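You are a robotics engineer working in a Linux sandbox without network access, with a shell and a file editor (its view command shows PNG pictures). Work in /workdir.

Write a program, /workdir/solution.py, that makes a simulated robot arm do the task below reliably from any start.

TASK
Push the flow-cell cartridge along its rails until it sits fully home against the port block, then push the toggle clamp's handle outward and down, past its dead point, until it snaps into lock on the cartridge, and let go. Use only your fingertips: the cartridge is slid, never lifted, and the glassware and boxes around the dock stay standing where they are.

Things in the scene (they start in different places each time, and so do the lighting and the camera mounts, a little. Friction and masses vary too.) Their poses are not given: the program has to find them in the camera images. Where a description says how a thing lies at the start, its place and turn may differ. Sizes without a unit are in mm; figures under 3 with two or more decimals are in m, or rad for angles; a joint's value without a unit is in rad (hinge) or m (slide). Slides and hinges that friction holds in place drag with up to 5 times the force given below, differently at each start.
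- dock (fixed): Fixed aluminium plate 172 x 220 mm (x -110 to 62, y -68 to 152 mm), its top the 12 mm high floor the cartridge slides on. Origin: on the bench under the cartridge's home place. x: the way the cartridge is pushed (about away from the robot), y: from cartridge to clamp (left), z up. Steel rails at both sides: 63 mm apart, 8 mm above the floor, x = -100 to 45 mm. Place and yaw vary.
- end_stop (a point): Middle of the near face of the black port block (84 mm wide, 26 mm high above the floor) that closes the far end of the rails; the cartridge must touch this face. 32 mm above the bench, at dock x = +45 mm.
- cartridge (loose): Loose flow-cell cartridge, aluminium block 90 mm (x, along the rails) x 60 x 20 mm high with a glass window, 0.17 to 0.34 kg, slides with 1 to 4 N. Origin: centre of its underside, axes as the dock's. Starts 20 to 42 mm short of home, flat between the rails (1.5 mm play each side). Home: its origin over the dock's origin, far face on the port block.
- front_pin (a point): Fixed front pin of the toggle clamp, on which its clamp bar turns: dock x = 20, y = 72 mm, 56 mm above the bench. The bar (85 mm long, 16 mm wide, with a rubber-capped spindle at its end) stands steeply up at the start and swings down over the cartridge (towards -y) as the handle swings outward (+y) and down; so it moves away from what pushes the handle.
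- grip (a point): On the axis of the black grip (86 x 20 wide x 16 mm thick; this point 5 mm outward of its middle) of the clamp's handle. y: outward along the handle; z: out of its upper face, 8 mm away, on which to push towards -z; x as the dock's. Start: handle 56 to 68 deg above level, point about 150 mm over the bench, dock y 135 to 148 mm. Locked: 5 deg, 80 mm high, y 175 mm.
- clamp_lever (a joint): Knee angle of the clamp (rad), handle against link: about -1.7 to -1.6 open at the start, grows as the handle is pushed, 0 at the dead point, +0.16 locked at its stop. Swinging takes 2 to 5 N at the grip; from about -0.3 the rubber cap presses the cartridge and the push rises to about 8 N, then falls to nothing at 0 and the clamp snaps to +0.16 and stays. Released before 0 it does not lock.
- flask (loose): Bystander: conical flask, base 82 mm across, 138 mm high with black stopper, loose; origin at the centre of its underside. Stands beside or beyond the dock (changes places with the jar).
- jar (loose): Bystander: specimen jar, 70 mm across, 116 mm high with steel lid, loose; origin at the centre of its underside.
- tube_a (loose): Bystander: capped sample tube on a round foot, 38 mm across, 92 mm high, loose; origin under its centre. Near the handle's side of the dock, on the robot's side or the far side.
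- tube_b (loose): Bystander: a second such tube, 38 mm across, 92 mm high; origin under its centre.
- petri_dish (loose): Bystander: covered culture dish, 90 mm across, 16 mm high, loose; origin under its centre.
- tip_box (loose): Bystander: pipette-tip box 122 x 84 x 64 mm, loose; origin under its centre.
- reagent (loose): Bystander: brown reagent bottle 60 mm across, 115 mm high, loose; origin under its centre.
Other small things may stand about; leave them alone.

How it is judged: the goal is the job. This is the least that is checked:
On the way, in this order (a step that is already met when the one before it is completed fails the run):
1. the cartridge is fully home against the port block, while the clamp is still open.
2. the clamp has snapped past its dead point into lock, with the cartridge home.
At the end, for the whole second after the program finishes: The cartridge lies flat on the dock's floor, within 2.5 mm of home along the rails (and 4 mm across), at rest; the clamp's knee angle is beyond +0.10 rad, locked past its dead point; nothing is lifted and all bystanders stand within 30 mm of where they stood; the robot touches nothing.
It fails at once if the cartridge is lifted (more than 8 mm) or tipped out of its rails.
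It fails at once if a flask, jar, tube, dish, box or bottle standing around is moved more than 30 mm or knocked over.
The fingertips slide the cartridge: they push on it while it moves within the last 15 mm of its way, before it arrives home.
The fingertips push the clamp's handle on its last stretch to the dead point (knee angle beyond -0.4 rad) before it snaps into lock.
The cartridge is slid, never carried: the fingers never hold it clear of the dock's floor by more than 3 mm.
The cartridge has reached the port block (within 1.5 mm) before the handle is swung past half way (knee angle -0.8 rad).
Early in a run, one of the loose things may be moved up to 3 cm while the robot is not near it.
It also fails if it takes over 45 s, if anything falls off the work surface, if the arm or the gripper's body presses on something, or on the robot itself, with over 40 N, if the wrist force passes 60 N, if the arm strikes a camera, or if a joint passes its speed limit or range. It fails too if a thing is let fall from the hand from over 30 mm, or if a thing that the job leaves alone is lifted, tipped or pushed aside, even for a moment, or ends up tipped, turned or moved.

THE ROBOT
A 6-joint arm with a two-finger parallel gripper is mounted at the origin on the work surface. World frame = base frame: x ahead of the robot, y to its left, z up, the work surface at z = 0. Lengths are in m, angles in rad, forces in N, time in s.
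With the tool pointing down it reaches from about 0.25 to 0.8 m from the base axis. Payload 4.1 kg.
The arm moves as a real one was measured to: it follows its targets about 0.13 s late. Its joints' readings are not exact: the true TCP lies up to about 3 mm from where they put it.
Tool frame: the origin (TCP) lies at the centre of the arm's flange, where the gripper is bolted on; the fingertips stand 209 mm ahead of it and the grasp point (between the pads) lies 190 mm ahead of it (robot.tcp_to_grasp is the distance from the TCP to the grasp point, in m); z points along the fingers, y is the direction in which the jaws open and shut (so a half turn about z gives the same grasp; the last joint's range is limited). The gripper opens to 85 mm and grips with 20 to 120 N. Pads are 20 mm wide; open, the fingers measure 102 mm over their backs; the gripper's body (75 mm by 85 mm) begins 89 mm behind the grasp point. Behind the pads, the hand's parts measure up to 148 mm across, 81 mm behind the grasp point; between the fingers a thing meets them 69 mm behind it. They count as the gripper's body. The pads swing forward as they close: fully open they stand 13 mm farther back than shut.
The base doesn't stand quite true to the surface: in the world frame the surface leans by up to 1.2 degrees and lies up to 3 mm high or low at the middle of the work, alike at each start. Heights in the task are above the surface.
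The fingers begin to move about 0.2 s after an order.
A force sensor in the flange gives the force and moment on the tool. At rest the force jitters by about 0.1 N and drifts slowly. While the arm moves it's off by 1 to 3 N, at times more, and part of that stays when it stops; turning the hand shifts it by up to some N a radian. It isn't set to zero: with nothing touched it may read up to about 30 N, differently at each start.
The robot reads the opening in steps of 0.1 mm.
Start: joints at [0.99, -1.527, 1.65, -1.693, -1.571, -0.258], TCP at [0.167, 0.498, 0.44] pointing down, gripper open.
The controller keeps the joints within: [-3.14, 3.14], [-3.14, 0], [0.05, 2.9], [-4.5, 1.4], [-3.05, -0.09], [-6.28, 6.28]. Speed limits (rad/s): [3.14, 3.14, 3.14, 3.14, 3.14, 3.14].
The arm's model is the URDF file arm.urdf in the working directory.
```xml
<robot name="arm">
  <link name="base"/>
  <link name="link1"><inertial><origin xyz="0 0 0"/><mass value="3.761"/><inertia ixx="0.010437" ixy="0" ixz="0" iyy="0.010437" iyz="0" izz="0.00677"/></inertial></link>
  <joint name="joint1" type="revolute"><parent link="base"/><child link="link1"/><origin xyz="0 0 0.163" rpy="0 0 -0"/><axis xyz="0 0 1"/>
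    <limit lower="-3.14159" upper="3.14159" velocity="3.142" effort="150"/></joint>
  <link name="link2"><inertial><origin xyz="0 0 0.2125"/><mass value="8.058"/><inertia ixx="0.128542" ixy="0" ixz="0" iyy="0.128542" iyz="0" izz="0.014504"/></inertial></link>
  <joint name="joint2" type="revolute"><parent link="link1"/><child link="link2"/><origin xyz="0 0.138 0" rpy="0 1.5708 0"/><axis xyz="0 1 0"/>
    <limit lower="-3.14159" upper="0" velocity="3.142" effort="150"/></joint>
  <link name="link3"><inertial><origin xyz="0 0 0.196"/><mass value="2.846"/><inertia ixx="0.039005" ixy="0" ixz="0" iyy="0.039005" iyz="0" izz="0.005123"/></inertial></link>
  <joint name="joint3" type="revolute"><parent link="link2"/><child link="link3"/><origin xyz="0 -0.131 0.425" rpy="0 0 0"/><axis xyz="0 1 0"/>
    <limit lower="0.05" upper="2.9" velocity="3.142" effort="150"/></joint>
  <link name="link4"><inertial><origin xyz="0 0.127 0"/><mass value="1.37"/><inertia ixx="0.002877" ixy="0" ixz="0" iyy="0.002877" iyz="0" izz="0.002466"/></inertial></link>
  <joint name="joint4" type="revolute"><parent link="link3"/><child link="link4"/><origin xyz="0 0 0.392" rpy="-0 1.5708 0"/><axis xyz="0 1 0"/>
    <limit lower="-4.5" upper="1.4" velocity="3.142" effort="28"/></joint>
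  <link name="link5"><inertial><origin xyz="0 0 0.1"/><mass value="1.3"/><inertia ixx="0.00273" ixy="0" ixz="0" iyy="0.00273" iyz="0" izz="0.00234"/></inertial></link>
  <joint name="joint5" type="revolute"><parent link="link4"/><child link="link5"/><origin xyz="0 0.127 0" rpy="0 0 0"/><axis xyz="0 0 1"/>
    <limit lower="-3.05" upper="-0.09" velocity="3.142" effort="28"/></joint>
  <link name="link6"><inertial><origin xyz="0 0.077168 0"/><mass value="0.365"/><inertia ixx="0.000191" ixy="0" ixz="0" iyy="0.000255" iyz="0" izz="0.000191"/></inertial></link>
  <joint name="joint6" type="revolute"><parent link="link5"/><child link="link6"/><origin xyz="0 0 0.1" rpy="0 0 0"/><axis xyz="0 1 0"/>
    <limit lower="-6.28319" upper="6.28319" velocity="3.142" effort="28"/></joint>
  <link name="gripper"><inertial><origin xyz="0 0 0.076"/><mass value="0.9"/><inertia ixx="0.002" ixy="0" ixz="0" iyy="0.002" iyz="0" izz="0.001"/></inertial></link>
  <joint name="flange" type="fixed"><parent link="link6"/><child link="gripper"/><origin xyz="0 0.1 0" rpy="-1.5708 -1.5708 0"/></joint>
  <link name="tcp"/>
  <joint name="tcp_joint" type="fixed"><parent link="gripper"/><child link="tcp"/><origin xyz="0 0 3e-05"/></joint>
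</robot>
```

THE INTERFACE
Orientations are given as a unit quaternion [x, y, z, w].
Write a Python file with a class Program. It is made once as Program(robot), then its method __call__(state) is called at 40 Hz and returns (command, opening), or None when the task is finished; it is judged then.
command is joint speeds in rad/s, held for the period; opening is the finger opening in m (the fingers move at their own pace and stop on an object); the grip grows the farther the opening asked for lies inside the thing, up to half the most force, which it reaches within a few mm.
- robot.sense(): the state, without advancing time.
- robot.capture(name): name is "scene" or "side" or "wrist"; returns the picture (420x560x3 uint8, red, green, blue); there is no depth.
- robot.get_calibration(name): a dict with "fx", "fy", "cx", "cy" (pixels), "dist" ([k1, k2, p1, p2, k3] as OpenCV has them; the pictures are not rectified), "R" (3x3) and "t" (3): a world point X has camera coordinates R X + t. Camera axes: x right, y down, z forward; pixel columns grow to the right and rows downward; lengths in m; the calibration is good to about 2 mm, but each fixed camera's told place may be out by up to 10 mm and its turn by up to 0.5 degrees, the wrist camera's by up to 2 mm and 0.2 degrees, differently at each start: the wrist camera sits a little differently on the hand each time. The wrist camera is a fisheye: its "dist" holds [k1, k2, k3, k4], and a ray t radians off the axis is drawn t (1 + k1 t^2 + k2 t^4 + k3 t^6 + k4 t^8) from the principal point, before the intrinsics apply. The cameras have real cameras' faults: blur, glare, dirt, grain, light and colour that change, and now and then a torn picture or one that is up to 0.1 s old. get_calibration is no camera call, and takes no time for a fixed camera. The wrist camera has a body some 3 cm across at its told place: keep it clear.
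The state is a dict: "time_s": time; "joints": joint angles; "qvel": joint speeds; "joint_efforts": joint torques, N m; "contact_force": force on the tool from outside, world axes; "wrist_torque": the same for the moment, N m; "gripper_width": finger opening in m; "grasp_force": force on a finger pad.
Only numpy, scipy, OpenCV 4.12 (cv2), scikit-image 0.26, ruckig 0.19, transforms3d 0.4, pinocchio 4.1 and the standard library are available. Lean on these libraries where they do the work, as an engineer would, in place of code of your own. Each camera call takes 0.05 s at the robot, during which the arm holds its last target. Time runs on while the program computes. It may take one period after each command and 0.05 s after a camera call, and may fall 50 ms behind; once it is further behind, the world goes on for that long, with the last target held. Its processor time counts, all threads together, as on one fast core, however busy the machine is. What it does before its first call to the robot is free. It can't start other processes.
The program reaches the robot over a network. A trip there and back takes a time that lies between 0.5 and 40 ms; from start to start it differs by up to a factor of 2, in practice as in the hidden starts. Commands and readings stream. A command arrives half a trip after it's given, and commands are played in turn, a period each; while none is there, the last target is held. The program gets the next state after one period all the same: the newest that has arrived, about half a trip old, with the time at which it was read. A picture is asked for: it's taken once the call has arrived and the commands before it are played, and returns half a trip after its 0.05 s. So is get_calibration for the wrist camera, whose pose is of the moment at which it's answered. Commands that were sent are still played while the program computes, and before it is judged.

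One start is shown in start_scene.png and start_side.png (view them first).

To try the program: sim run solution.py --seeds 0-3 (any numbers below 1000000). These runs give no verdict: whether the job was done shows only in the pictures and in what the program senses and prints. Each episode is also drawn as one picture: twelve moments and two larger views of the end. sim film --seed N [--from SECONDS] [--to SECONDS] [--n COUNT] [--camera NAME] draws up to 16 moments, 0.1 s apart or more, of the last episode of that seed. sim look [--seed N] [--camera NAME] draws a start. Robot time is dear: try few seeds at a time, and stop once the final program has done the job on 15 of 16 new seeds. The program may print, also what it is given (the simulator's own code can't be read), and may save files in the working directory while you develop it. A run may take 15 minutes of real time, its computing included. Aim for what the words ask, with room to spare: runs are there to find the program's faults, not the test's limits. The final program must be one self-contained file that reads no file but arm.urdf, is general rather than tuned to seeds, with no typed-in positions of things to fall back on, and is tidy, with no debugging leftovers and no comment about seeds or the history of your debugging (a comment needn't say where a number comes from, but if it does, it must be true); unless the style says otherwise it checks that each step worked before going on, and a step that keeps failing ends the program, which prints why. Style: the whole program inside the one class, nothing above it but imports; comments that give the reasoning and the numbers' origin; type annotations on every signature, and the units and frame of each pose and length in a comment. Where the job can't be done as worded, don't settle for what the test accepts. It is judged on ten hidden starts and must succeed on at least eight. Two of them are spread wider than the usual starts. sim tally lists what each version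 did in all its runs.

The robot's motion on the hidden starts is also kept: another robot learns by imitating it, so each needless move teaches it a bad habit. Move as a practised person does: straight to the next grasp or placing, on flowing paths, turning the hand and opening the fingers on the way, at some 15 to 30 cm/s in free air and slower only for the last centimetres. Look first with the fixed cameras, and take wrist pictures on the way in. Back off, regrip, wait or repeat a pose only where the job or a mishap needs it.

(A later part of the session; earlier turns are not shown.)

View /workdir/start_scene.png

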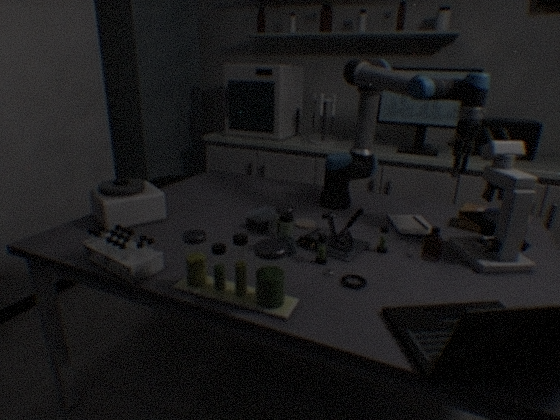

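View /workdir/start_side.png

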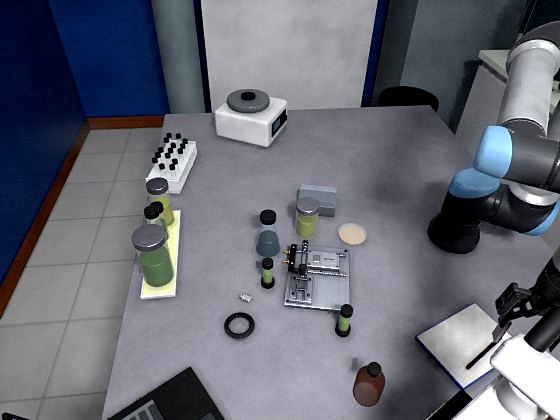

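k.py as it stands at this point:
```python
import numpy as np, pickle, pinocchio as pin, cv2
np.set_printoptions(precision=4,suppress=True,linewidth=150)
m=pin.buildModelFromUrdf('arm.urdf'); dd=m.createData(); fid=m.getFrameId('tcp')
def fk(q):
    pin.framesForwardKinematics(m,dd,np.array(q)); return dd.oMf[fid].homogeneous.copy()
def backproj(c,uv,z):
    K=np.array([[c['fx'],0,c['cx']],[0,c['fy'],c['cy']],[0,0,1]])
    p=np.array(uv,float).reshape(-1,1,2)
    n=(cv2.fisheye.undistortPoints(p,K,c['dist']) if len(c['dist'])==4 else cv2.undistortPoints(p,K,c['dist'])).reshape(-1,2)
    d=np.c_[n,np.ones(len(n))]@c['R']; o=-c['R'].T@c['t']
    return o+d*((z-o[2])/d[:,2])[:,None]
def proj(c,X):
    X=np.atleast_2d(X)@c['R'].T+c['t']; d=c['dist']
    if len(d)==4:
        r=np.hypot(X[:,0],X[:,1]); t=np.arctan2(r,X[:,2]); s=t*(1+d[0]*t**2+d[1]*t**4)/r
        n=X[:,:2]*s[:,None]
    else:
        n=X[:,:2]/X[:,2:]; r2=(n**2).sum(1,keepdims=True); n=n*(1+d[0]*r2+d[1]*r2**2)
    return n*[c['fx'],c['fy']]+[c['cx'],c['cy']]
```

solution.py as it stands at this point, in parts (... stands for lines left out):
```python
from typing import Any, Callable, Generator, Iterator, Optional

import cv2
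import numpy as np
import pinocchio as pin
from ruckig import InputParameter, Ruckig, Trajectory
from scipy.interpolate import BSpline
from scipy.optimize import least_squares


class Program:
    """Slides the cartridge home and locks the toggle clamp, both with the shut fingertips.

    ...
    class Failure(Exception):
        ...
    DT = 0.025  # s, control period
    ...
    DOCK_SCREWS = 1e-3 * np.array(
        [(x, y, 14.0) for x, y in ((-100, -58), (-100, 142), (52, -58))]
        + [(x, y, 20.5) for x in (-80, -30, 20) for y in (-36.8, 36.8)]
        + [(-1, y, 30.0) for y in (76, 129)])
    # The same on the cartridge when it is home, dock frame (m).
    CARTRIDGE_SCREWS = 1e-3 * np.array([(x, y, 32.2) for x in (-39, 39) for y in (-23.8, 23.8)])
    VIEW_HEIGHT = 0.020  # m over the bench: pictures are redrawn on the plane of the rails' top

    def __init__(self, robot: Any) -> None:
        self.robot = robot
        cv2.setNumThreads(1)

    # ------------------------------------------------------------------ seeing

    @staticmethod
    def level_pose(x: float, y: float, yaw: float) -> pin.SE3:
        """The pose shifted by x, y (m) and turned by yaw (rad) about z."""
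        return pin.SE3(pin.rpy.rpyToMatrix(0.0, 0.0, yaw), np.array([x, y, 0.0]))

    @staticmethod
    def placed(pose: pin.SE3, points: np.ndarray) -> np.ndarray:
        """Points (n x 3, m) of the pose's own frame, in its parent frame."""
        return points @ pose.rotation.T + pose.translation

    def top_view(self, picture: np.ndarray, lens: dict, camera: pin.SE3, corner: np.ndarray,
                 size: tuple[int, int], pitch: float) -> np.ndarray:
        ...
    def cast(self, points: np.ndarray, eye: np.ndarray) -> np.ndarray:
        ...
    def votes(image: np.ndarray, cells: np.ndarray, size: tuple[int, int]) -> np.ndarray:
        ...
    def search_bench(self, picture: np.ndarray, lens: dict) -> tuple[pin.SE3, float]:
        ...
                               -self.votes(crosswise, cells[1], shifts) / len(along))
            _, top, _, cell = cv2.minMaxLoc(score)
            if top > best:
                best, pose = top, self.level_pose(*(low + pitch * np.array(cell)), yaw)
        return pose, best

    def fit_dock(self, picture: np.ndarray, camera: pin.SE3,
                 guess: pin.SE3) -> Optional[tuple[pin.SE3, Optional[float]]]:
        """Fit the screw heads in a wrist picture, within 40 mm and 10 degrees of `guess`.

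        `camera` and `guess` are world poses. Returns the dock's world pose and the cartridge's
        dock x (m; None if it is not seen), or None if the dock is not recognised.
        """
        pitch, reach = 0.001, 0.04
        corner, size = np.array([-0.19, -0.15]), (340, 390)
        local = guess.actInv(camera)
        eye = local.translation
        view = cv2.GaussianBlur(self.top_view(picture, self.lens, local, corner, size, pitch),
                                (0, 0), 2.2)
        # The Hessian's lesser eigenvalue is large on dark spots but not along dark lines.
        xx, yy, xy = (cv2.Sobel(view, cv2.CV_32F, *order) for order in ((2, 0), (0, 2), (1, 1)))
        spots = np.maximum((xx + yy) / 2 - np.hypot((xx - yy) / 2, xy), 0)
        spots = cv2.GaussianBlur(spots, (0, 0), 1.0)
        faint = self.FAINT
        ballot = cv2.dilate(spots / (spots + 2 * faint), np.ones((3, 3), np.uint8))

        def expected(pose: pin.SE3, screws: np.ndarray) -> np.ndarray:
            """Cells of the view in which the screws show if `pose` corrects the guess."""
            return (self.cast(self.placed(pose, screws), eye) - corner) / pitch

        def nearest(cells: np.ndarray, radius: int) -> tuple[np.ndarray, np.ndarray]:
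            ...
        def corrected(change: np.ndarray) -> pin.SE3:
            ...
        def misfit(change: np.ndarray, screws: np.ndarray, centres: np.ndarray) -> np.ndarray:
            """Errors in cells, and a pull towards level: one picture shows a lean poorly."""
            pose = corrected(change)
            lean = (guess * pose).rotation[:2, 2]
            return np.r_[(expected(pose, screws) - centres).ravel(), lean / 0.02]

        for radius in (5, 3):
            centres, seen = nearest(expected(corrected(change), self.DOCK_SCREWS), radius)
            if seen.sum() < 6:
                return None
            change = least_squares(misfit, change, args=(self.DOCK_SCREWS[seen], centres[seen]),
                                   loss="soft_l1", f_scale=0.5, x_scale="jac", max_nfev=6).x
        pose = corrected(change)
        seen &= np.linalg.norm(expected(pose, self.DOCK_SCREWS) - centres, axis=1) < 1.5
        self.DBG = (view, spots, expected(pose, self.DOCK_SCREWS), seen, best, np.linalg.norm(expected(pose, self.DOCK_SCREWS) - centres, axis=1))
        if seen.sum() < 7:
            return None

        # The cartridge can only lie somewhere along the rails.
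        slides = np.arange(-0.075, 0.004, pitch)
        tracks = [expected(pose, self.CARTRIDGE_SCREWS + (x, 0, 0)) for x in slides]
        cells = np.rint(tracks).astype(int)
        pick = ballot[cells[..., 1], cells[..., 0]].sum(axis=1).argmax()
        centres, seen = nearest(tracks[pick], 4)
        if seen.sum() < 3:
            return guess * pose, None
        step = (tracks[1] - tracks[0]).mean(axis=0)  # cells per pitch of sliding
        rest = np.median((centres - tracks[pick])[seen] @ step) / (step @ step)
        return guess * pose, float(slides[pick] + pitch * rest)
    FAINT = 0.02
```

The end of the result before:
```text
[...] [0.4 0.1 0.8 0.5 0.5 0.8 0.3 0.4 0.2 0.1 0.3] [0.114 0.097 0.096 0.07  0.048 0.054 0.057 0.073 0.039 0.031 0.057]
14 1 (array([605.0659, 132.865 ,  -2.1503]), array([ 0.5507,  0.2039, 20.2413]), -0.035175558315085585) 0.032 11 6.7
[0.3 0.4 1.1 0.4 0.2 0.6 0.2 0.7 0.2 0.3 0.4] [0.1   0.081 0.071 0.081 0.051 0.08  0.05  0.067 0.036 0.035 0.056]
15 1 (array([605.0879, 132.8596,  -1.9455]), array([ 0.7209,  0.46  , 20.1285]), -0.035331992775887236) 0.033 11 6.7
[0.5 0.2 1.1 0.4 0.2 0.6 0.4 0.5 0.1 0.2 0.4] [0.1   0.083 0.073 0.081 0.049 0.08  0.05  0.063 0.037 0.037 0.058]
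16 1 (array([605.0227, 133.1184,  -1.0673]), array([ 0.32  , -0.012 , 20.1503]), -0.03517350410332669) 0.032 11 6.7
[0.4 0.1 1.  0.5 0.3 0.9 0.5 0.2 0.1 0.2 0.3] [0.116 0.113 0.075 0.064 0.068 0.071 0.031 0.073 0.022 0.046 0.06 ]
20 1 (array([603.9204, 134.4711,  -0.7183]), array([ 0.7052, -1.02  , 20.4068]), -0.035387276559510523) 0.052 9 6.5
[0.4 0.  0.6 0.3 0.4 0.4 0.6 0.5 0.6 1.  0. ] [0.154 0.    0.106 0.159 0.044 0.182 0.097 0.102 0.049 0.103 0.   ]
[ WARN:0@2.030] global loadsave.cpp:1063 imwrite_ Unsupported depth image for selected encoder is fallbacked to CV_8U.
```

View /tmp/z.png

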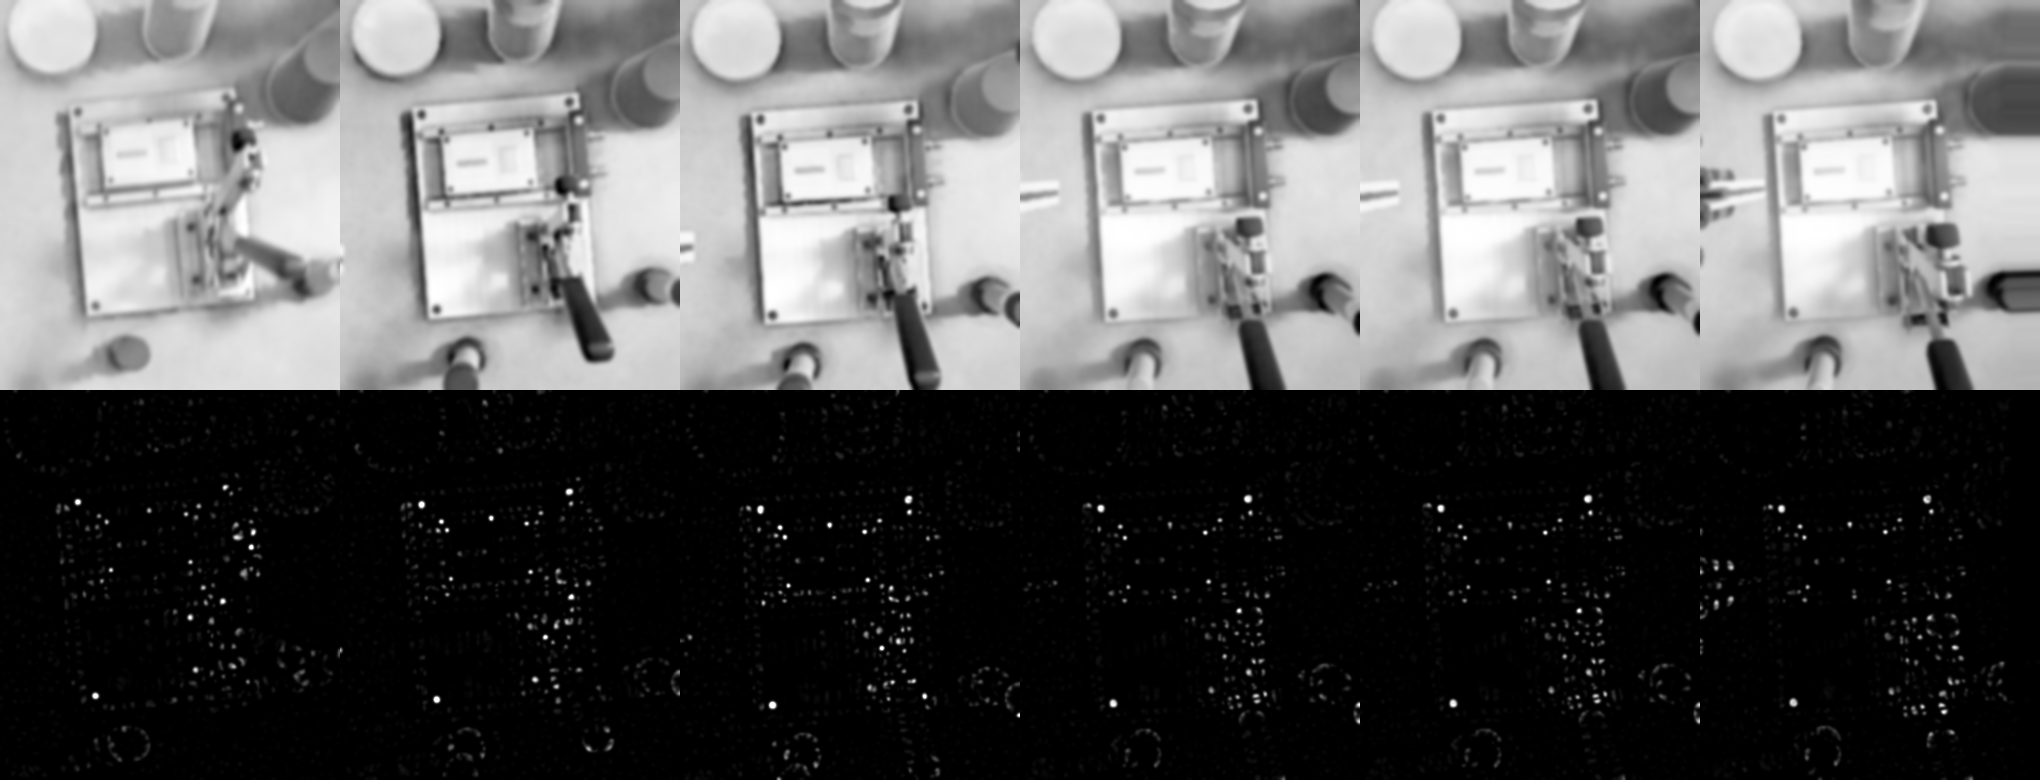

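```bash
cd /workdir; python3 - <<'E'
s=open('solution.py').read()
s=s.replace("from ruckig import InputParameter, Ruckig, Trajectory\n","")
s=s.replace("from typing import Any, Callable, Generator, Iterator, Optional","from collections import deque\nfrom typing import Any, Callable, Generator, Iterator, Optional")
s=s.replace("    FAINT = 0.02\n","").replace("faint = self.FAINT","faint = 0.02  # screw heads measured 0.03 to 0.18")
s=s.replace("""        self.DBG = (view, spots, expected(pose, self.DOCK_SCREWS), seen, best, np.linalg.norm(expected(pose, self.DOCK_SCREWS) - centres, axis=1))\n""","")
a=s.index("    def __init__"); b=s.index("    # ------------------------------------------------------------------ seeing")
s=s[:a]+'''    TIP = np.array([0.0, 0.0, 0.209])  # m, tool frame
    HALF_PAD = 0.010  # m, the tip's half size along tool x
    HALF_BLADE = 0.007  # m, along tool y with the fingers shut, measured in a wrist picture
    REAR_FACE = -0.045  # m, dock x of the cartridge's near face at home
    # The tip's line behind the cartridge, dock y and z (m): midway between the floor (12 mm) and
    # the cartridge's top (32 mm), and a little away from the jar or flask beside the dock.
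    PUSH_Y, PUSH_Z = 0.004, 0.021
    CLAMP_X = 0.020  # m, dock x of the handle
    # Handle angle (degrees) and the grip point's dock y, z (mm). The ends are the task's figures;
    # the rest is from a four-bar linkage fitted to those and to the pins seen in a wrist picture.
    SWING = np.array([(68, 134, 154), (56, 148, 148), (42, 160, 136), (28, 168, 118),
                      (16, 172, 98), (5, 175, 80)], float)

    TRAVEL = 0.28  # m/s in free air
    CREEP = 0.010  # m/s onto a hard stop: the arm runs on for about 0.15 s after it is felt
    ACCELERATION = 0.6  # m/s^2, along the path and in its bends
    TRIES = 3

    def __init__(self, robot: Any) -> None:
        cv2.setNumThreads(1)  # all threads' time is charged, so more would gain nothing
        self.robot = robot
        self.model = pin.buildModelFromUrdf("arm.urdf")
        self.data = self.model.createData()
        self.tcp = self.model.getFrameId("tcp")
        self.state = robot.sense()
        self.forces = deque(maxlen=8)  # N, world frame, the latest readings

        # What the arm has been told so far: joints (rad), and the tip's world place (m),
        # velocity (m/s) and heading (rad, tool x about world z; the tool points down).
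        self.joints = np.array(self.state["joints"], float)
        tool = self.tool_pose(self.joints)
        self.tip = tool.act(self.TIP)
        self.velocity = np.zeros(3)
        self.heading = self.yaw_of(tool)

        self.lens = robot.get_calibration("wrist")
        self.mount = tool.actInv(pin.SE3(self.lens["R"], self.lens["t"]).inverse())  # tool frame
        self.dock = pin.SE3.Identity()  # world pose, once it has been seen
        self.cartridge_x = 0.0  # m, dock frame, once it has been seen
        self.commands = self.job()

    def __call__(self, state: dict) -> Optional[tuple[np.ndarray, float]]:
        self.state = state
        self.forces.append(np.asarray(state["contact_force"]))
        try:
            command = next(self.commands, None)
        except self.Failure as failure:
            print(f"Stopped: {failure}")
            return None
        return None if command is None else (command, 0.0)  # the fingers shut on the way in

    # ------------------------------------------------------------------ the job

    def job(self) -> Iterator[np.ndarray]:
        """The whole task, as one joint speed command (rad/s) for each period."""
        self.find_dock()
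        yield from self.approach()
        yield from self.seat_cartridge()
        yield from self.lock_clamp()

    def find_dock(self) -> None:
        """Place the dock roughly with the side camera (the scene camera's view is blocked)."""
        lens = self.robot.get_calibration("side")
        for _ in range(self.TRIES):
            self.dock, score = self.search_bench(self.robot.capture("side"), lens)
            if score > 0.28:  # in sample pictures docks scored 0.33 to 0.55, clutter about 0.2
                return
        raise self.Failure("the side camera does not show the dock")

    def approach(self) -> Iterator[np.ndarray]:
        """Swing in and sink behind the cartridge, taking two wrist pictures on the way."""
        # The hand starts with its camera beside a microscope, so it first draws away along -y.
        # It stays above the handle (190 mm) and the glassware until it is over the rails' end.
        yield from self.glide([(self.tip + (0, -0.14, 0), self.TRAVEL),
                               (self.at(-0.125, self.PUSH_Y, 0.26), self.TRAVEL),
                               (self.at(-0.110, self.PUSH_Y, 0.14), 0.15)])
        if not self.look():
            yield from self.look_at_rest()
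        first = self.at(0, 0, 0)
        yield from self.glide([(self.at(self.behind(), self.PUSH_Y, 0.095), 0.15),
                               (self.at(self.behind(), self.PUSH_Y, 0.065), 0.09)])
        # An old or torn picture misplaces the dock by the hand's travel; two then disagree.
        if not self.look() or np.linalg.norm(self.at(0, 0, 0) - first) > 0.005:
            yield from self.look_at_rest()

    def behind(self) -> float:
        """Dock x (m) at which the tip comes down, 12 mm clear of the cartridge."""
        return self.cartridge_x + self.REAR_FACE - self.HALF_PAD - 0.012

    def seat_cartridge(self) -> Iterator[np.ndarray]:
        """Push until the port block is felt, and see that the cartridge is home."""
        home = self.REAR_FACE - self.HALF_PAD  # the tip's dock x when it is
        y, z = self.PUSH_Y, self.PUSH_Z
        for attempt in range(self.TRIES):
            x = self.behind()
            line = np.linspace(x + 0.010, max(home - 0.009, x + 0.011), 4)
            path = [(self.at(x, y, z + 0.022), 0.10), (self.at(x, y, z), 0.06)]
            path += [(self.at(along, y, z), 0.045) for along in line]
            path += [(self.at(home + beyond, y, z), self.CREEP) for beyond in (-0.005, -0.002, 0.008)]
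            felt = yield from self.press(path, (1, 0, 0), home - 0.006, 6 + 4 * attempt, 22)
            short = home - self.tip_in_dock()[0]
            yield from self.ease_off((-0.001, 0, 0))

            # The screws give the gap to some tenths of a mm, the joints only to about 3 mm.
            for _ in range(self.TRIES):
                seen = self.observe()
                if seen is not None:
                    break
            gap = short if seen is None else -seen[1]
            print(f"Cartridge: {1e3 * short:.1f} mm short by the joints, "
                  + ("not seen" if seen is None else f"{1e3 * gap:.1f} mm by sight"))
            if (felt and abs(gap) < 0.003) if seen is None else gap < 0.001:
                return
            x = self.tip_in_dock()[0] - 0.012
            yield from self.glide([(self.at(x, y, z + 0.002), 0.06), (self.at(x, y, 0.065), 0.0)])
            yield from self.look_at_rest()
        raise self.Failure("the cartridge does not go home against the port block")

    def lock_clamp(self) -> Iterator[np.ndarray]:
        """Rise to the handle, sweep it down to its stop, and let go."""
        # The tip's leading edge rides on the grip's upper face (8 mm off its axis), 15 mm outward
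        # of the grip point: good leverage, and still 23 mm from the grip's end. Dock y, z (m).
        angle = np.radians(self.SWING[:, 0])
        outward, upward = np.c_[np.cos(angle), np.sin(angle)], np.c_[-np.sin(angle), np.cos(angle)]
        arc = 1e-3 * (self.SWING[:, 1:] + 15 * outward + 8 * upward) - (self.HALF_BLADE, 0)
        (open_y, open_z), (locked_y, locked_z) = arc[0], arc[-1]

        # Back off first, so as not to lift the cartridge by friction, then rise beside the clamp
        # and cross over its bar (145 mm high) to come at the handle from the inside.
        x = self.tip_in_dock()[0] - 0.012
        path = [(self.at(x, self.PUSH_Y, self.PUSH_Z), 0.08),
                (self.at(x, self.PUSH_Y, 0.06), 0.22),
                (self.at(x, 0.025, open_z + 0.005), self.TRAVEL),
                (self.at(self.CLAMP_X, open_y - 0.06, open_z + 0.005), 0.2)]
        for _ in range(self.TRIES):
            path += [(self.at(self.CLAMP_X, open_y - 0.030, open_z + 0.003), 0.12),
                     (self.at(self.CLAMP_X, open_y - 0.012, open_z + 0.002), 0.06)]
            yield from self.glide(path)

            speeds = (0.05, 0.05, 0.07, 0.07, 0.05)
            path = [(self.at(self.CLAMP_X, *point), v) for point, v in zip(arc, speeds)]
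            path += [(self.at(self.CLAMP_X, locked_y - 0.2 * max(above, 0), locked_z + above), v)
                     for above, v in ((0.012, 0.025), (0.006, self.CREEP), (0, self.CREEP),
                                      (-0.009, self.CREEP))]
            # The dead point lies 7 mm above the stop and the rubber's peak higher still, so a
            # force that rises below that height can only be the stop.
            felt = yield from self.press(path, (0, 0, -1), -locked_z - 0.007, 5, 45)
            short = self.tip_in_dock()[2] - locked_z
            print(f"Handle: {'stop' if felt else 'no stop'} felt, {1e3 * short:.1f} mm high")
            yield from self.ease_off((0, 0, 0.001))
            if felt:
                yield from self.glide([(self.tip + (0, 0, 0.02), 0.15),
                                       (self.tip + (0, 0, 0.04), 0.15),
                                       (self.tip + (0, 0, 0.06), 0.0)])
                return
            path = [(self.at(self.CLAMP_X, locked_y - 0.04, open_z + 0.03), 0.15),
                    (self.at(self.CLAMP_X, open_y - 0.06, open_z + 0.03), 0.15)]
        yield from self.glide([path[0], (path[1][0], 0.0)])
        raise self.Failure("the clamp's handle does not reach its stop")

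    # ------------------------------------------------------------------ moving and feeling

    def tool_pose(self, joints: np.ndarray) -> pin.SE3:
        """The TCP's world pose for the joint angles (rad)."""
        pin.framesForwardKinematics(self.model, self.data, joints)
        return self.data.oMf[self.tcp].copy()

    @staticmethod
    def yaw_of(pose: pin.SE3) -> float:
        """Direction (rad) of the pose's x axis about its parent's z."""
        return float(np.arctan2(pose.rotation[1, 0], pose.rotation[0, 0]))

    def at(self, x: float, y: float, z: float) -> np.ndarray:
        """The world place (m) of a dock frame point (m)."""
        return self.dock.act(np.array([x, y, z], float))

    def tip_in_dock(self) -> np.ndarray:
        """Where the joints' readings put the tip, dock frame (m)."""
        return self.dock.actInv(self.tool_pose(self.state["joints"]).act(self.TIP))

    def step(self, tip: np.ndarray, heading: float) -> np.ndarray:
        """Joint speeds (rad/s) that take the target to a world place (m) and heading (rad)."""
        rotation = pin.rpy.rpyToMatrix(np.pi, 0.0, heading)
        joints = self.joints
        for _ in range(3):
            tool = self.tool_pose(joints)
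            error = np.r_[tip - rotation @ self.TIP - tool.translation,
                          pin.log3(rotation @ tool.rotation.T)]
            jacobian = pin.computeFrameJacobian(self.model, self.data, joints, self.tcp,
                                                pin.LOCAL_WORLD_ALIGNED)
            joints = joints + np.linalg.solve(jacobian, error)
        speeds = (joints - self.joints) / self.DT
        if (np.any(np.abs(speeds) > 0.8 * self.model.velocityLimit)
                or np.any(joints < self.model.lowerPositionLimit)
                or np.any(joints > self.model.upperPositionLimit)):
            raise self.Failure("the path leads out of the arm's reach")
        self.velocity = (tip - self.tip) / self.DT
        self.joints, self.tip, self.heading = joints, tip, heading
        return speeds

    def glide(self, path: list[tuple[np.ndarray, float]]) -> Iterator[np.ndarray]:
        """Lead the tip along a B-spline, turning the hand square to the dock on the way.

        `path` holds control points (world, m), each with its speed (m/s). The curve takes over
        the tip's present motion and ends in the last point, at that point's speed.
        """
        speed = float(np.linalg.norm(self.velocity))
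        lead = [(self.tip, path[0][1])]
        if speed > 0:
            ahead = min(0.15 * speed, np.linalg.norm(path[0][0] - self.tip) / 2)
            lead.append((self.tip + self.velocity * ahead / speed, path[0][1]))
        controls = np.array([np.r_[point, v] for point, v in lead + path])
        degree = min(3, len(controls) - 1)
        knots = np.pad(np.linspace(0, 1, len(controls) - degree + 1), degree, "edge")
        spline = BSpline(knots, controls, degree)
        samples = np.linspace(0, 1, 600)
        curve = spline(samples)
        run = np.r_[0, np.cumsum(np.linalg.norm(np.diff(curve[:, :3], axis=0), axis=1))]

        # Slow down for bends, and early enough for whatever is slower further on.
        tangent, bend = spline(samples, 1)[:, :3], spline(samples, 2)[:, :3]
        radius = (np.linalg.norm(tangent, axis=1) ** 3
                  / (np.linalg.norm(np.cross(tangent, bend), axis=1) + 1e-12))
        squared = np.minimum(curve[:, 3] ** 2, self.ACCELERATION * radius)
        braking = 2 * self.ACCELERATION * run
        allowed = np.sqrt(np.minimum.accumulate((squared + braking)[::-1])[::-1] - braking)

        start, turn = self.heading, self.yaw_of(self.dock) - self.heading
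        done = 0.0
        while True:
            speed = min(speed + self.ACCELERATION * self.DT,
                        max(np.interp(done + speed * self.DT / 2, run, allowed), self.CREEP))
            done += speed * self.DT
            if done > run[-1]:
                return
            share = done / run[-1]
            yield self.step(spline(np.interp(done, run, samples))[:3],
                            start + turn * share ** 2 * (3 - 2 * share))

    def press(self, path: list[tuple[np.ndarray, float]], direction: tuple[int, int, int],
              zone: float, rise: float, limit: float) -> Generator[np.ndarray, None, bool]:
        """Glide along `path` until a hard stop is felt; says whether it was.

        The stop is expected once the tip is beyond `zone` (m) along `direction` (dock frame).
        There the push must rise by `rise` (N) over its least value, whatever drag and sensor
        offset there may be. Anywhere, a force over `limit` (N) breaks the move off.
        """
        offset = np.mean(self.forces, axis=0)  # nothing is touched yet
        axis = self.dock.rotation @ np.array(direction, float)
        least = np.inf
        for command in self.glide(path):
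            yield command
            force = self.forces[-1] - offset
            if self.tip_in_dock() @ direction > zone:
                least = min(least, -force @ axis)
                if -force @ axis > least + rise:
                    return True
            if np.linalg.norm(force) > limit:
                break
        return False

    def ease_off(self, back: tuple[float, float, float]) -> Iterator[np.ndarray]:
        """Take the load off: put the target `back` (m, dock frame) from where the tip really is."""
        yield self.step(self.at(*(self.tip_in_dock() + back)), self.heading)
        self.velocity = np.zeros(3)

'''+s[b:]
s=s.replace('''    @staticmethod
    def level_pose''','''    def observe(self) -> Optional[tuple[pin.SE3, float]]:
        """Take a wrist picture: the dock's world pose and the cartridge's dock x (m), if seen."""
        before = self.robot.sense()
        picture = self.robot.capture("wrist")
        after = self.robot.sense()
        # The shutter opens as the call's 0.05 s begin, while the arm is still catching up.
        share = max(0.0, 1 - 0.05 / max(after["time_s"] - before["time_s"], 0.05))
        joints = before["joints"] + share * (after["joints"] - before["joints"])
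        return self.fit_dock(picture, self.tool_pose(joints) * self.mount, self.dock)

    def look(self) -> bool:
        """Update the dock and the cartridge from a wrist picture; says whether that worked."""
        seen = self.observe()
        if seen is not None:
            self.dock, self.cartridge_x = seen
        return seen is not None

    def look_at_rest(self) -> Iterator[np.ndarray]:
        """Let the arm settle, so that a picture's age cannot matter, and look again."""
        for _ in range(self.TRIES):
            for _ in range(10):
                yield self.step(self.tip, self.heading)
            if self.look():
                return
        raise self.Failure("the wrist camera does not show the dock and the cartridge")

    @staticmethod
    def level_pose''')
s=s.replace("Optional[tuple[pin.SE3, Optional[float]]]","Optional[tuple[pin.SE3, float]]").replace("return guess * pose, None","return None").replace("dock x (m; None if it is not seen), or None if the dock is not recognised.","dock x (m), or None if either is not recognised.")
open('solution.py','w').write(s)
E
cat > devtail.py <<'E'

import pickle, time, os
_Base = Program
class Program(_Base):
    def __init__(s, robot):
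        s.L=[]; s.P=[]; s.name=None
        super().__init__(robot)
    def search_bench(s,pic,lens):
        r=super().search_bench(pic,lens); s.side=(pic,lens)
        print('side',r[0].translation.round(3),round(np.degrees(s.yaw_of(r[0]))),round(r[1],2))
        s.name='data/run_%d_%d.pkl'%(r[0].translation[0]*1000,r[0].translation[1]*1000); return r
    def fit_dock(s,pic,cam,guess):
        t=time.process_time(); r=super().fit_dock(pic,cam,guess); t=time.process_time()-t
        s.P.append((pic,cam.homogeneous,guess.homogeneous,s.state['time_s']))
        print('  look t=%.2f'%s.state['time_s'], r and ((r[0].translation*1000).round(1),np.degrees(pin.rpy.matrixToRpy(r[0].rotation)).round(1),round(r[1]*1000,1)),round(t,3))
        return r
    def __call__(s,st):
        r=super().__call__(st)
        s.L.append((st['time_s'],s.tip_in_dock(),s.dock.actInv(s.tip),s.dock.rotation.T@st['contact_force'],st['joints'],st['gripper_width'],s.tool_pose(st['joints']).act(s.TIP)))
        if r is None: print(s.name); pickle.dump(dict(L=s.L,P=s.P,lens=s.lens,side=s.side),open(s.name,'wb'))
        return r
E
cat > show.py <<'E'
import pickle,sys,numpy as np,cv2
def plot(f):
    d=pickle.load(open(f,'rb'));L=d['L'];t=np.array([l[0] for l in L]);p=np.array([l[1] for l in L]);F=np.array([l[3] for l in L]);w=np.array([l[6] for l in L])
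    i=np.argmax(p[:,2]<.06);F=F-F[i-5:i+3].mean(0);v=np.linalg.norm(np.gradient(w,t,axis=0),axis=1)
    im=np.full((400,1000,3),255,np.uint8);X=lambda t:t*65
    for y in range(-20,50,10): cv2.line(im,(0,290-y*6),(1000,290-y*6),(210,)*3);cv2.putText(im,str(y),(0,290-y*6),0,.4,(0,0,0))
    for x in range(16): cv2.line(im,(x*65,0),(x*65,400),(230,)*3);cv2.putText(im,str(x),(x*65,398),0,.4,(0,0,0))
    for y,c in [(-F[:,0],(0,0,255)),(-F[:,1],(0,160,0)),(F[:,2],(255,0,0)),(v*100,(0,0,0)),(p[:,2]*100,(200,0,200))]:
        cv2.polylines(im,[np.c_[X(t),290-6*y].astype(np.int32)],False,c,1,cv2.LINE_AA)
    cv2.putText(im,f,(700,15),0,.5,(0,0,0));return im
ims=[plot(f) for f in sys.argv[1:]]
if len(ims)>1:
    if len(ims)%2: ims.append(ims[0]*0)
    ims=[np.hstack(ims[i:i+2]) for i in range(0,len(ims),2)]
cv2.imwrite('/tmp/f.png',np.vstack(ims))
E
cat solution.py devtail.py > dev.py; sim run dev.py --seeds 1; python3 show.py data/run_*
```

View /tmp/f.png

```text
seed 1: ran (12.76 s, 0.17 s of it while the program computed)
  peaks (forces smoothed over 0.04 s; joint_speed as a share of its limit): {'wrist_N': 15.16, 'joint_speed': 0.22}
  printed:
    side [0.604 0.132 0.   ] 21 0.39
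      look t=2.74 (array([605.3, 133. ,  -2. ]), array([ 0.3,  0.3, 20.2]), -35.2) 0.042
      look t=3.38 (array([604.9, 133.1,  -2.5]), array([ 0.6,  0.4, 20.3]), -35.2) 0.098
      look t=5.65 (array([604.8, 133.4,  -2.1]), array([ 0.7, -0.1, 20.1]), 0.2) 0.051
    Cartridge: -1.2 mm short by the joints, -0.2 mm by sight
    Handle: stop felt, -0.5 mm high
    data/run_604_131.pkl
seed 1 drawn, picture: /workdir/pics/film_3_1.png
1 run
```

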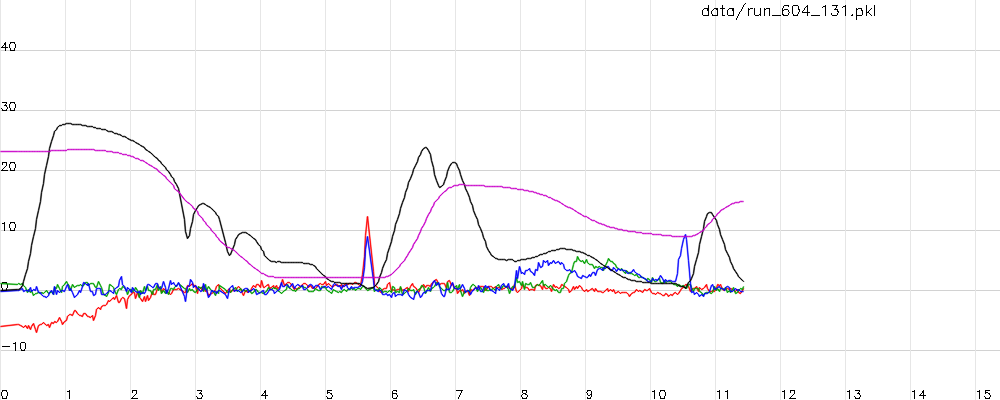

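View /workdir/pics/film_3_1.png

```bash
cd /workdir; python3 -c "
from k import *
L=pickle.load(open('data/run_604_131.pkl','rb'))['L']
F0=np.mean([l[3] for l in L if 7.3<l[0]<7.7],0)
for i,l in enumerate(L):
  if 5.5<l[0]<5.9 or (7.8<l[0]<10.75 and (i%2==0 or l[0]>10.3)): print(round(l[0],2),(l[1]*1000).round(1),(l[2]*1000).round(1),(l[3]-F0).round(1),l[5])
"; sim film --seed 1 --from 7.6 --to 11 --n 12 --camera wrist
```

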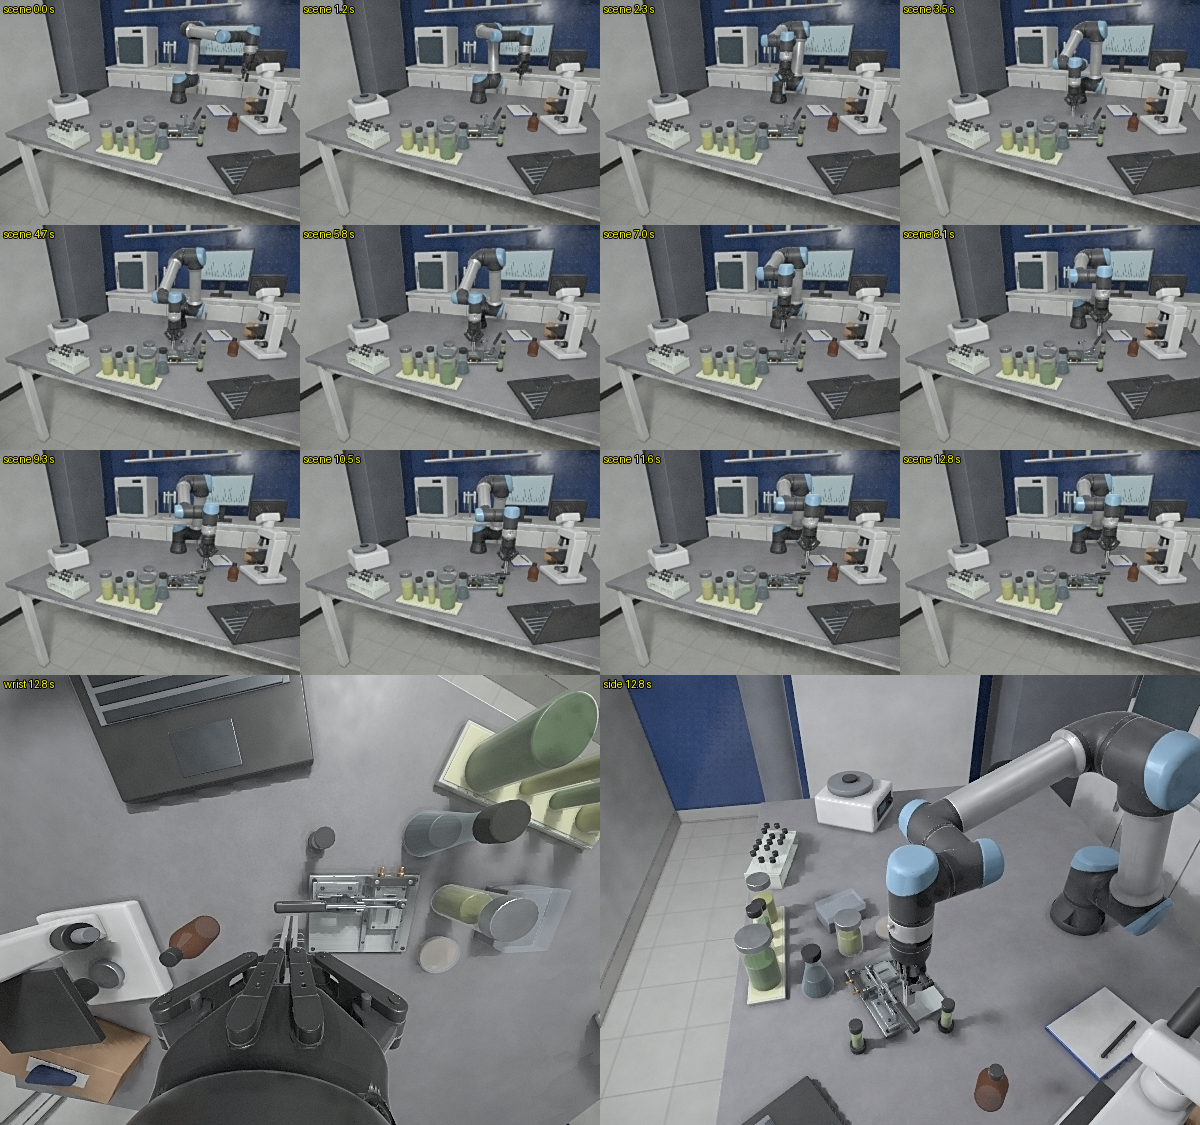

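```text
5.53 [-54.6   4.   21. ] [-52.9   4.   21. ] [-0.3 -0.1  0.5] 0.0
5.55 [-54.3   4.   21. ] [-52.6   4.   21. ] [-0.4  0.2  0.4] 0.0
5.58 [-54.1   4.   21. ] [-52.4   4.   21. ] [-2.2 -0.4  1.3] 0.0
5.6 [-53.9   3.9  21. ] [-52.1   4.   21. ] [-5.1 -0.4  3.5] 0.0
5.62 [-53.8   3.9  21. ] [-54.8   3.9  21. ] [-8.7 -0.   6.7] 0.0
5.65 [-53.8   3.8  21. ] [-55.2   3.9  21. ] [-11.9   0.3   8.7] 0.0
5.74 [-54.    3.7  21. ] [-56.    3.9  21.1] [-2.8 -0.3  1.5] 0.0
5.77 [-54.1   3.8  21. ] [-57.1   3.9  21.3] [-0.5  0.5 -0.1] 0.0
5.79 [-54.2   3.8  21. ] [-58.4   3.9  21.9] [-0.2  0.1 -0.2] 0.0
5.82 [-54.5   3.8  21. ] [-59.8   3.9  22.8] [ 0.1  0.2 -0.4] 0.0
5.84 [-54.9   3.9  21.1] [-61.    4.   24.2] [ 0.6 -0.2 -0.1] 0.0
5.87 [-55.5   3.9  21.1] [-62.1   4.   26. ] [ 0.8  0.1 -0.4] 0.0
5.89 [-56.3   3.9  21.3] [-63.    4.1  28.3] [ 0.3  0.5 -0.9] 0.0
7.84 [ 20.  126.8 170.2] [ 20.  134.7 167.4] [0.1 0.7 0.1] 0.0
7.89 [ 20.  129.2 169.4] [ 20.  137.1 166.5] [ 0.3 -0.4 -0.2] 0.0
7.94 [ 20.1 131.5 168.6] [ 20.  139.4 165.4] [ 0.6 -2.   3.1] -0.0
7.99 [ 20.1 133.8 167.9] [ 20.  141.7 164.2] [ 0.4 -1.2  3.8] -0.0
8.04 [ 20.1 136.1 167. ] [ 20.  144.1 162.8] [-0.5 -1.2  2.8] -0.0
8.09 [ 20.2 138.4 165.9] [ 20.  146.4 161.3] [-0.  -0.9  3.2] -0.0
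8.14 [ 20.2 140.8 164.8] [ 20.  148.7 159.7] [ 0.5 -0.7  3.4] -0.0
8.19 [ 20.2 143.1 163.5] [ 20.  151.  157.8] [ 0.3 -0.2  2.8] -0.0
8.24 [ 20.2 145.4 162.1] [ 20.  153.3 155.8] [-0.3 -0.4  3.2] -0.0
8.29 [ 20.2 147.8 160.5] [ 20.  155.6 153.6] [-0.4 -0.5  4.4] -0.0
8.34 [ 20.2 150.1 158.7] [ 20.  157.8 151.1] [ 0.3 -1.4  3.8] -0.0
8.39 [ 20.3 152.4 156.8] [ 20.  159.9 148.5] [ 0.1 -0.7  4.3] -0.0
8.44 [ 20.3 154.7 154.7] [ 20.  161.9 145.8] [-0.1 -0.2  4. ] -0.0
8.49 [ 20.3 156.9 152.3] [ 20.  163.8 142.9] [ 0.6 -0.4  4.3] -0.0
8.54 [ 20.3 159.  149.8] [ 20.  165.6 139.9] [-0.1  0.2  4.3] -0.0
8.59 [ 20.3 161.1 147.1] [ 20.  167.2 136.9] [0.1 0.6 4.7] -0.0
8.64 [ 20.3 163.  144.3] [ 20.  168.7 133.8] [-0.5 -0.1  4.4] -0.0
8.69 [ 20.3 164.8 141.3] [ 20.  170.1 130.8] [-0.2 -0.9  3.5] -0.0
8.74 [ 20.3 166.3 138.3] [ 20.  171.3 127.7] [ 0.4 -2.2  3.1] -0.0
8.79 [ 20.2 167.7 135.2] [ 20.  172.4 124.8] [ 0.5 -2.7  2.8] -0.0
8.84 [ 20.2 169.  132.2] [ 20.  173.4 121.9] [ 0.4 -4.6  3. ] -0.0
8.89 [ 20.2 170.1 129.1] [ 20.  174.4 119.1] [ 0.1 -5.5  2. ] -0.0
8.94 [ 20.2 171.2 126.1] [ 20.  175.2 116.4] [-0.1 -4.5  1.8] -0.0
8.99 [ 20.2 172.3 123.2] [ 20.  176.  113.9] [ 0.6 -4.3  2. ] -0.0
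9.04 [ 20.2 173.3 120.4] [ 20.  176.7 111.5] [ 0.6 -4.4  1.9] -0.0
9.09 [ 20.2 174.2 117.7] [ 20.  177.4 109.3] [ 0.3 -4.1  2.1] -0.0
9.14 [ 20.2 175.1 115.2] [ 20.  178.  107.2] [ 0.7 -3.5  2.8] -0.0
9.19 [ 20.2 175.8 112.7] [ 20.  178.6 105.4] [ 0.7 -3.6  3.3] -0.0
9.24 [ 20.3 176.5 110.6] [ 20.  179.  103.7] [ 0.7 -3.6  3.4] -0.0
9.29 [ 20.3 177.1 108.5] [ 20.  179.4 102.3] [ 0.8 -3.   3.7] -0.0
9.34 [ 20.3 177.7 106.6] [ 20.  179.8 101. ] [ 0.1 -4.6  3.7] -0.0
9.39 [ 20.3 178.1 104.9] [ 20.  180.1  99.9] [ 0.3 -4.6  3. ] -0.0
9.44 [ 20.3 178.5 103.4] [ 20.  180.3  98.9] [ 0.4 -4.3  3.6] -0.0
9.49 [ 20.3 179.  102. ] [ 20.  180.5  98. ] [ 0.8 -3.6  2.9] -0.0
9.54 [ 20.3 179.3 100.8] [ 20.  180.7  97.2] [ 0.9 -3.1  3. ] -0.0
9.59 [ 20.3 179.6  99.7] [ 20.  180.8  96.4] [ 0.8 -2.8  3.1] -0.0
9.64 [ 20.3 179.9  98.7] [ 20.  181.   95.7] [ 0.8 -3.1  2.7] -0.0
9.69 [ 20.3 180.1  97.9] [ 20.  181.1  95.1] [ 1.4 -2.5  2.7] -0.0
9.74 [ 20.2 180.3  97.1] [ 20.  181.2  94.5] [ 0.9 -2.4  3.3] -0.0
9.79 [ 20.2 180.5  96.3] [ 20.  181.3  93.9] [ 0.4 -2.4  2.6] -0.0
9.84 [ 20.2 180.7  95.6] [ 20.  181.4  93.3] [ 0.5 -1.9  2.4] -0.0
9.89 [ 20.2 180.8  95. ] [ 20.  181.5  92.8] [ 0.8 -1.9  1.9] -0.0
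9.94 [ 20.2 181.   94.4] [ 20.  181.6  92.2] [ 0.4 -1.5  1.6] -0.0
9.99 [ 20.2 181.1  93.8] [ 20.  181.7  91.7] [ 0.2 -1.5  1.3] -0.0
10.04 [ 20.2 181.2  93.2] [ 20.  181.8  91.2] [ 0.9 -2.   1.8] -0.0
10.09 [ 20.2 181.3  92.6] [ 20.  181.8  90.7] [ 1.2 -1.3  1.7] -0.0
10.14 [ 20.2 181.4  92.1] [ 20.  181.9  90.1] [ 1.  -1.7  1.9] -0.0
10.19 [ 20.2 181.5  91.6] [ 20.  181.9  89.6] [ 1.4 -0.8  1.7] -0.0
10.24 [ 20.2 181.6  91. ] [ 20.  182.   89.1] [ 1.1 -1.1  1.7] -0.0
10.29 [ 20.2 181.7  90.5] [ 20.  182.   88.6] [ 1.4 -1.3  1.4] -0.0
10.32 [ 20.2 181.7  90.3] [ 20.  182.   88.4] [ 1.1 -1.2  1.5] -0.0
10.34 [ 20.2 181.7  90. ] [ 20.  182.   88.1] [ 1.3 -0.9  1.3] -0.0
10.37 [ 20.2 181.8  89.7] [ 20.  182.   87.8] [ 0.9 -0.8  1.3] -0.0
10.39 [ 20.2 181.8  89.5] [ 20.  182.1  87.6] [ 0.9 -0.7  1.2] -0.0
10.42 [ 20.2 181.8  89.2] [ 20.  182.1  87.3] [ 1.2 -0.4  2.6] -0.0
10.44 [ 20.2 181.9  89. ] [ 20.  182.1  87.1] [ 1.  -0.7  4.9] -0.0
10.47 [ 20.3 181.9  88.9] [ 20.  182.1  86.8] [ 0.5 -0.5  5.6] -0.0
10.49 [ 20.3 181.9  88.7] [ 20.3 181.9  89.7] [ 0.1 -0.3  6.8] -0.0
10.52 [ 20.4 181.9  88.6] [ 20.3 181.9  90.1] [-0.  -0.6  8.3] -0.0
10.54 [ 20.4 181.9  88.5] [ 20.3 181.9  90.9] [-0.5 -0.3  9. ] -0.0
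10.57 [ 20.4 181.9  88.5] [ 20.3 181.9  92. ] [-0.5 -0.1  8.3] -0.0
10.59 [ 20.4 181.9  88.7] [ 20.3 181.9  93.5] [-0.2 -0.7  4.7] -0.0
10.62 [ 20.4 181.8  89.1] [ 20.3 182.   95.4] [ 0.7 -0.8  0.9] -0.0
10.64 [ 20.3 181.8  89.5] [ 20.3 182.   97.6] [ 0.2 -0.2 -0.5] -0.0
10.67 [ 20.2 181.9  90. ] [ 20.3 182.  100.2] [ 0.2  0.4 -0.4] -0.0
10.69 [ 20.2 181.9  90.9] [ 20.3 182.  103.2] [ 0.1 -0.1 -0.9] 0.0
10.72 [ 20.2 181.9  92. ] [ 20.2 182.1 106.6] [-0.1 -0.  -0.6] 0.0
10.74 [ 20.2 181.9  93.4] [ 20.2 182.1 110.3] [ 0.7  0.  -0.9] 0.0
picture: /workdir/pics/part_0_1.png
```

View /workdir/pics/part_0_1.png

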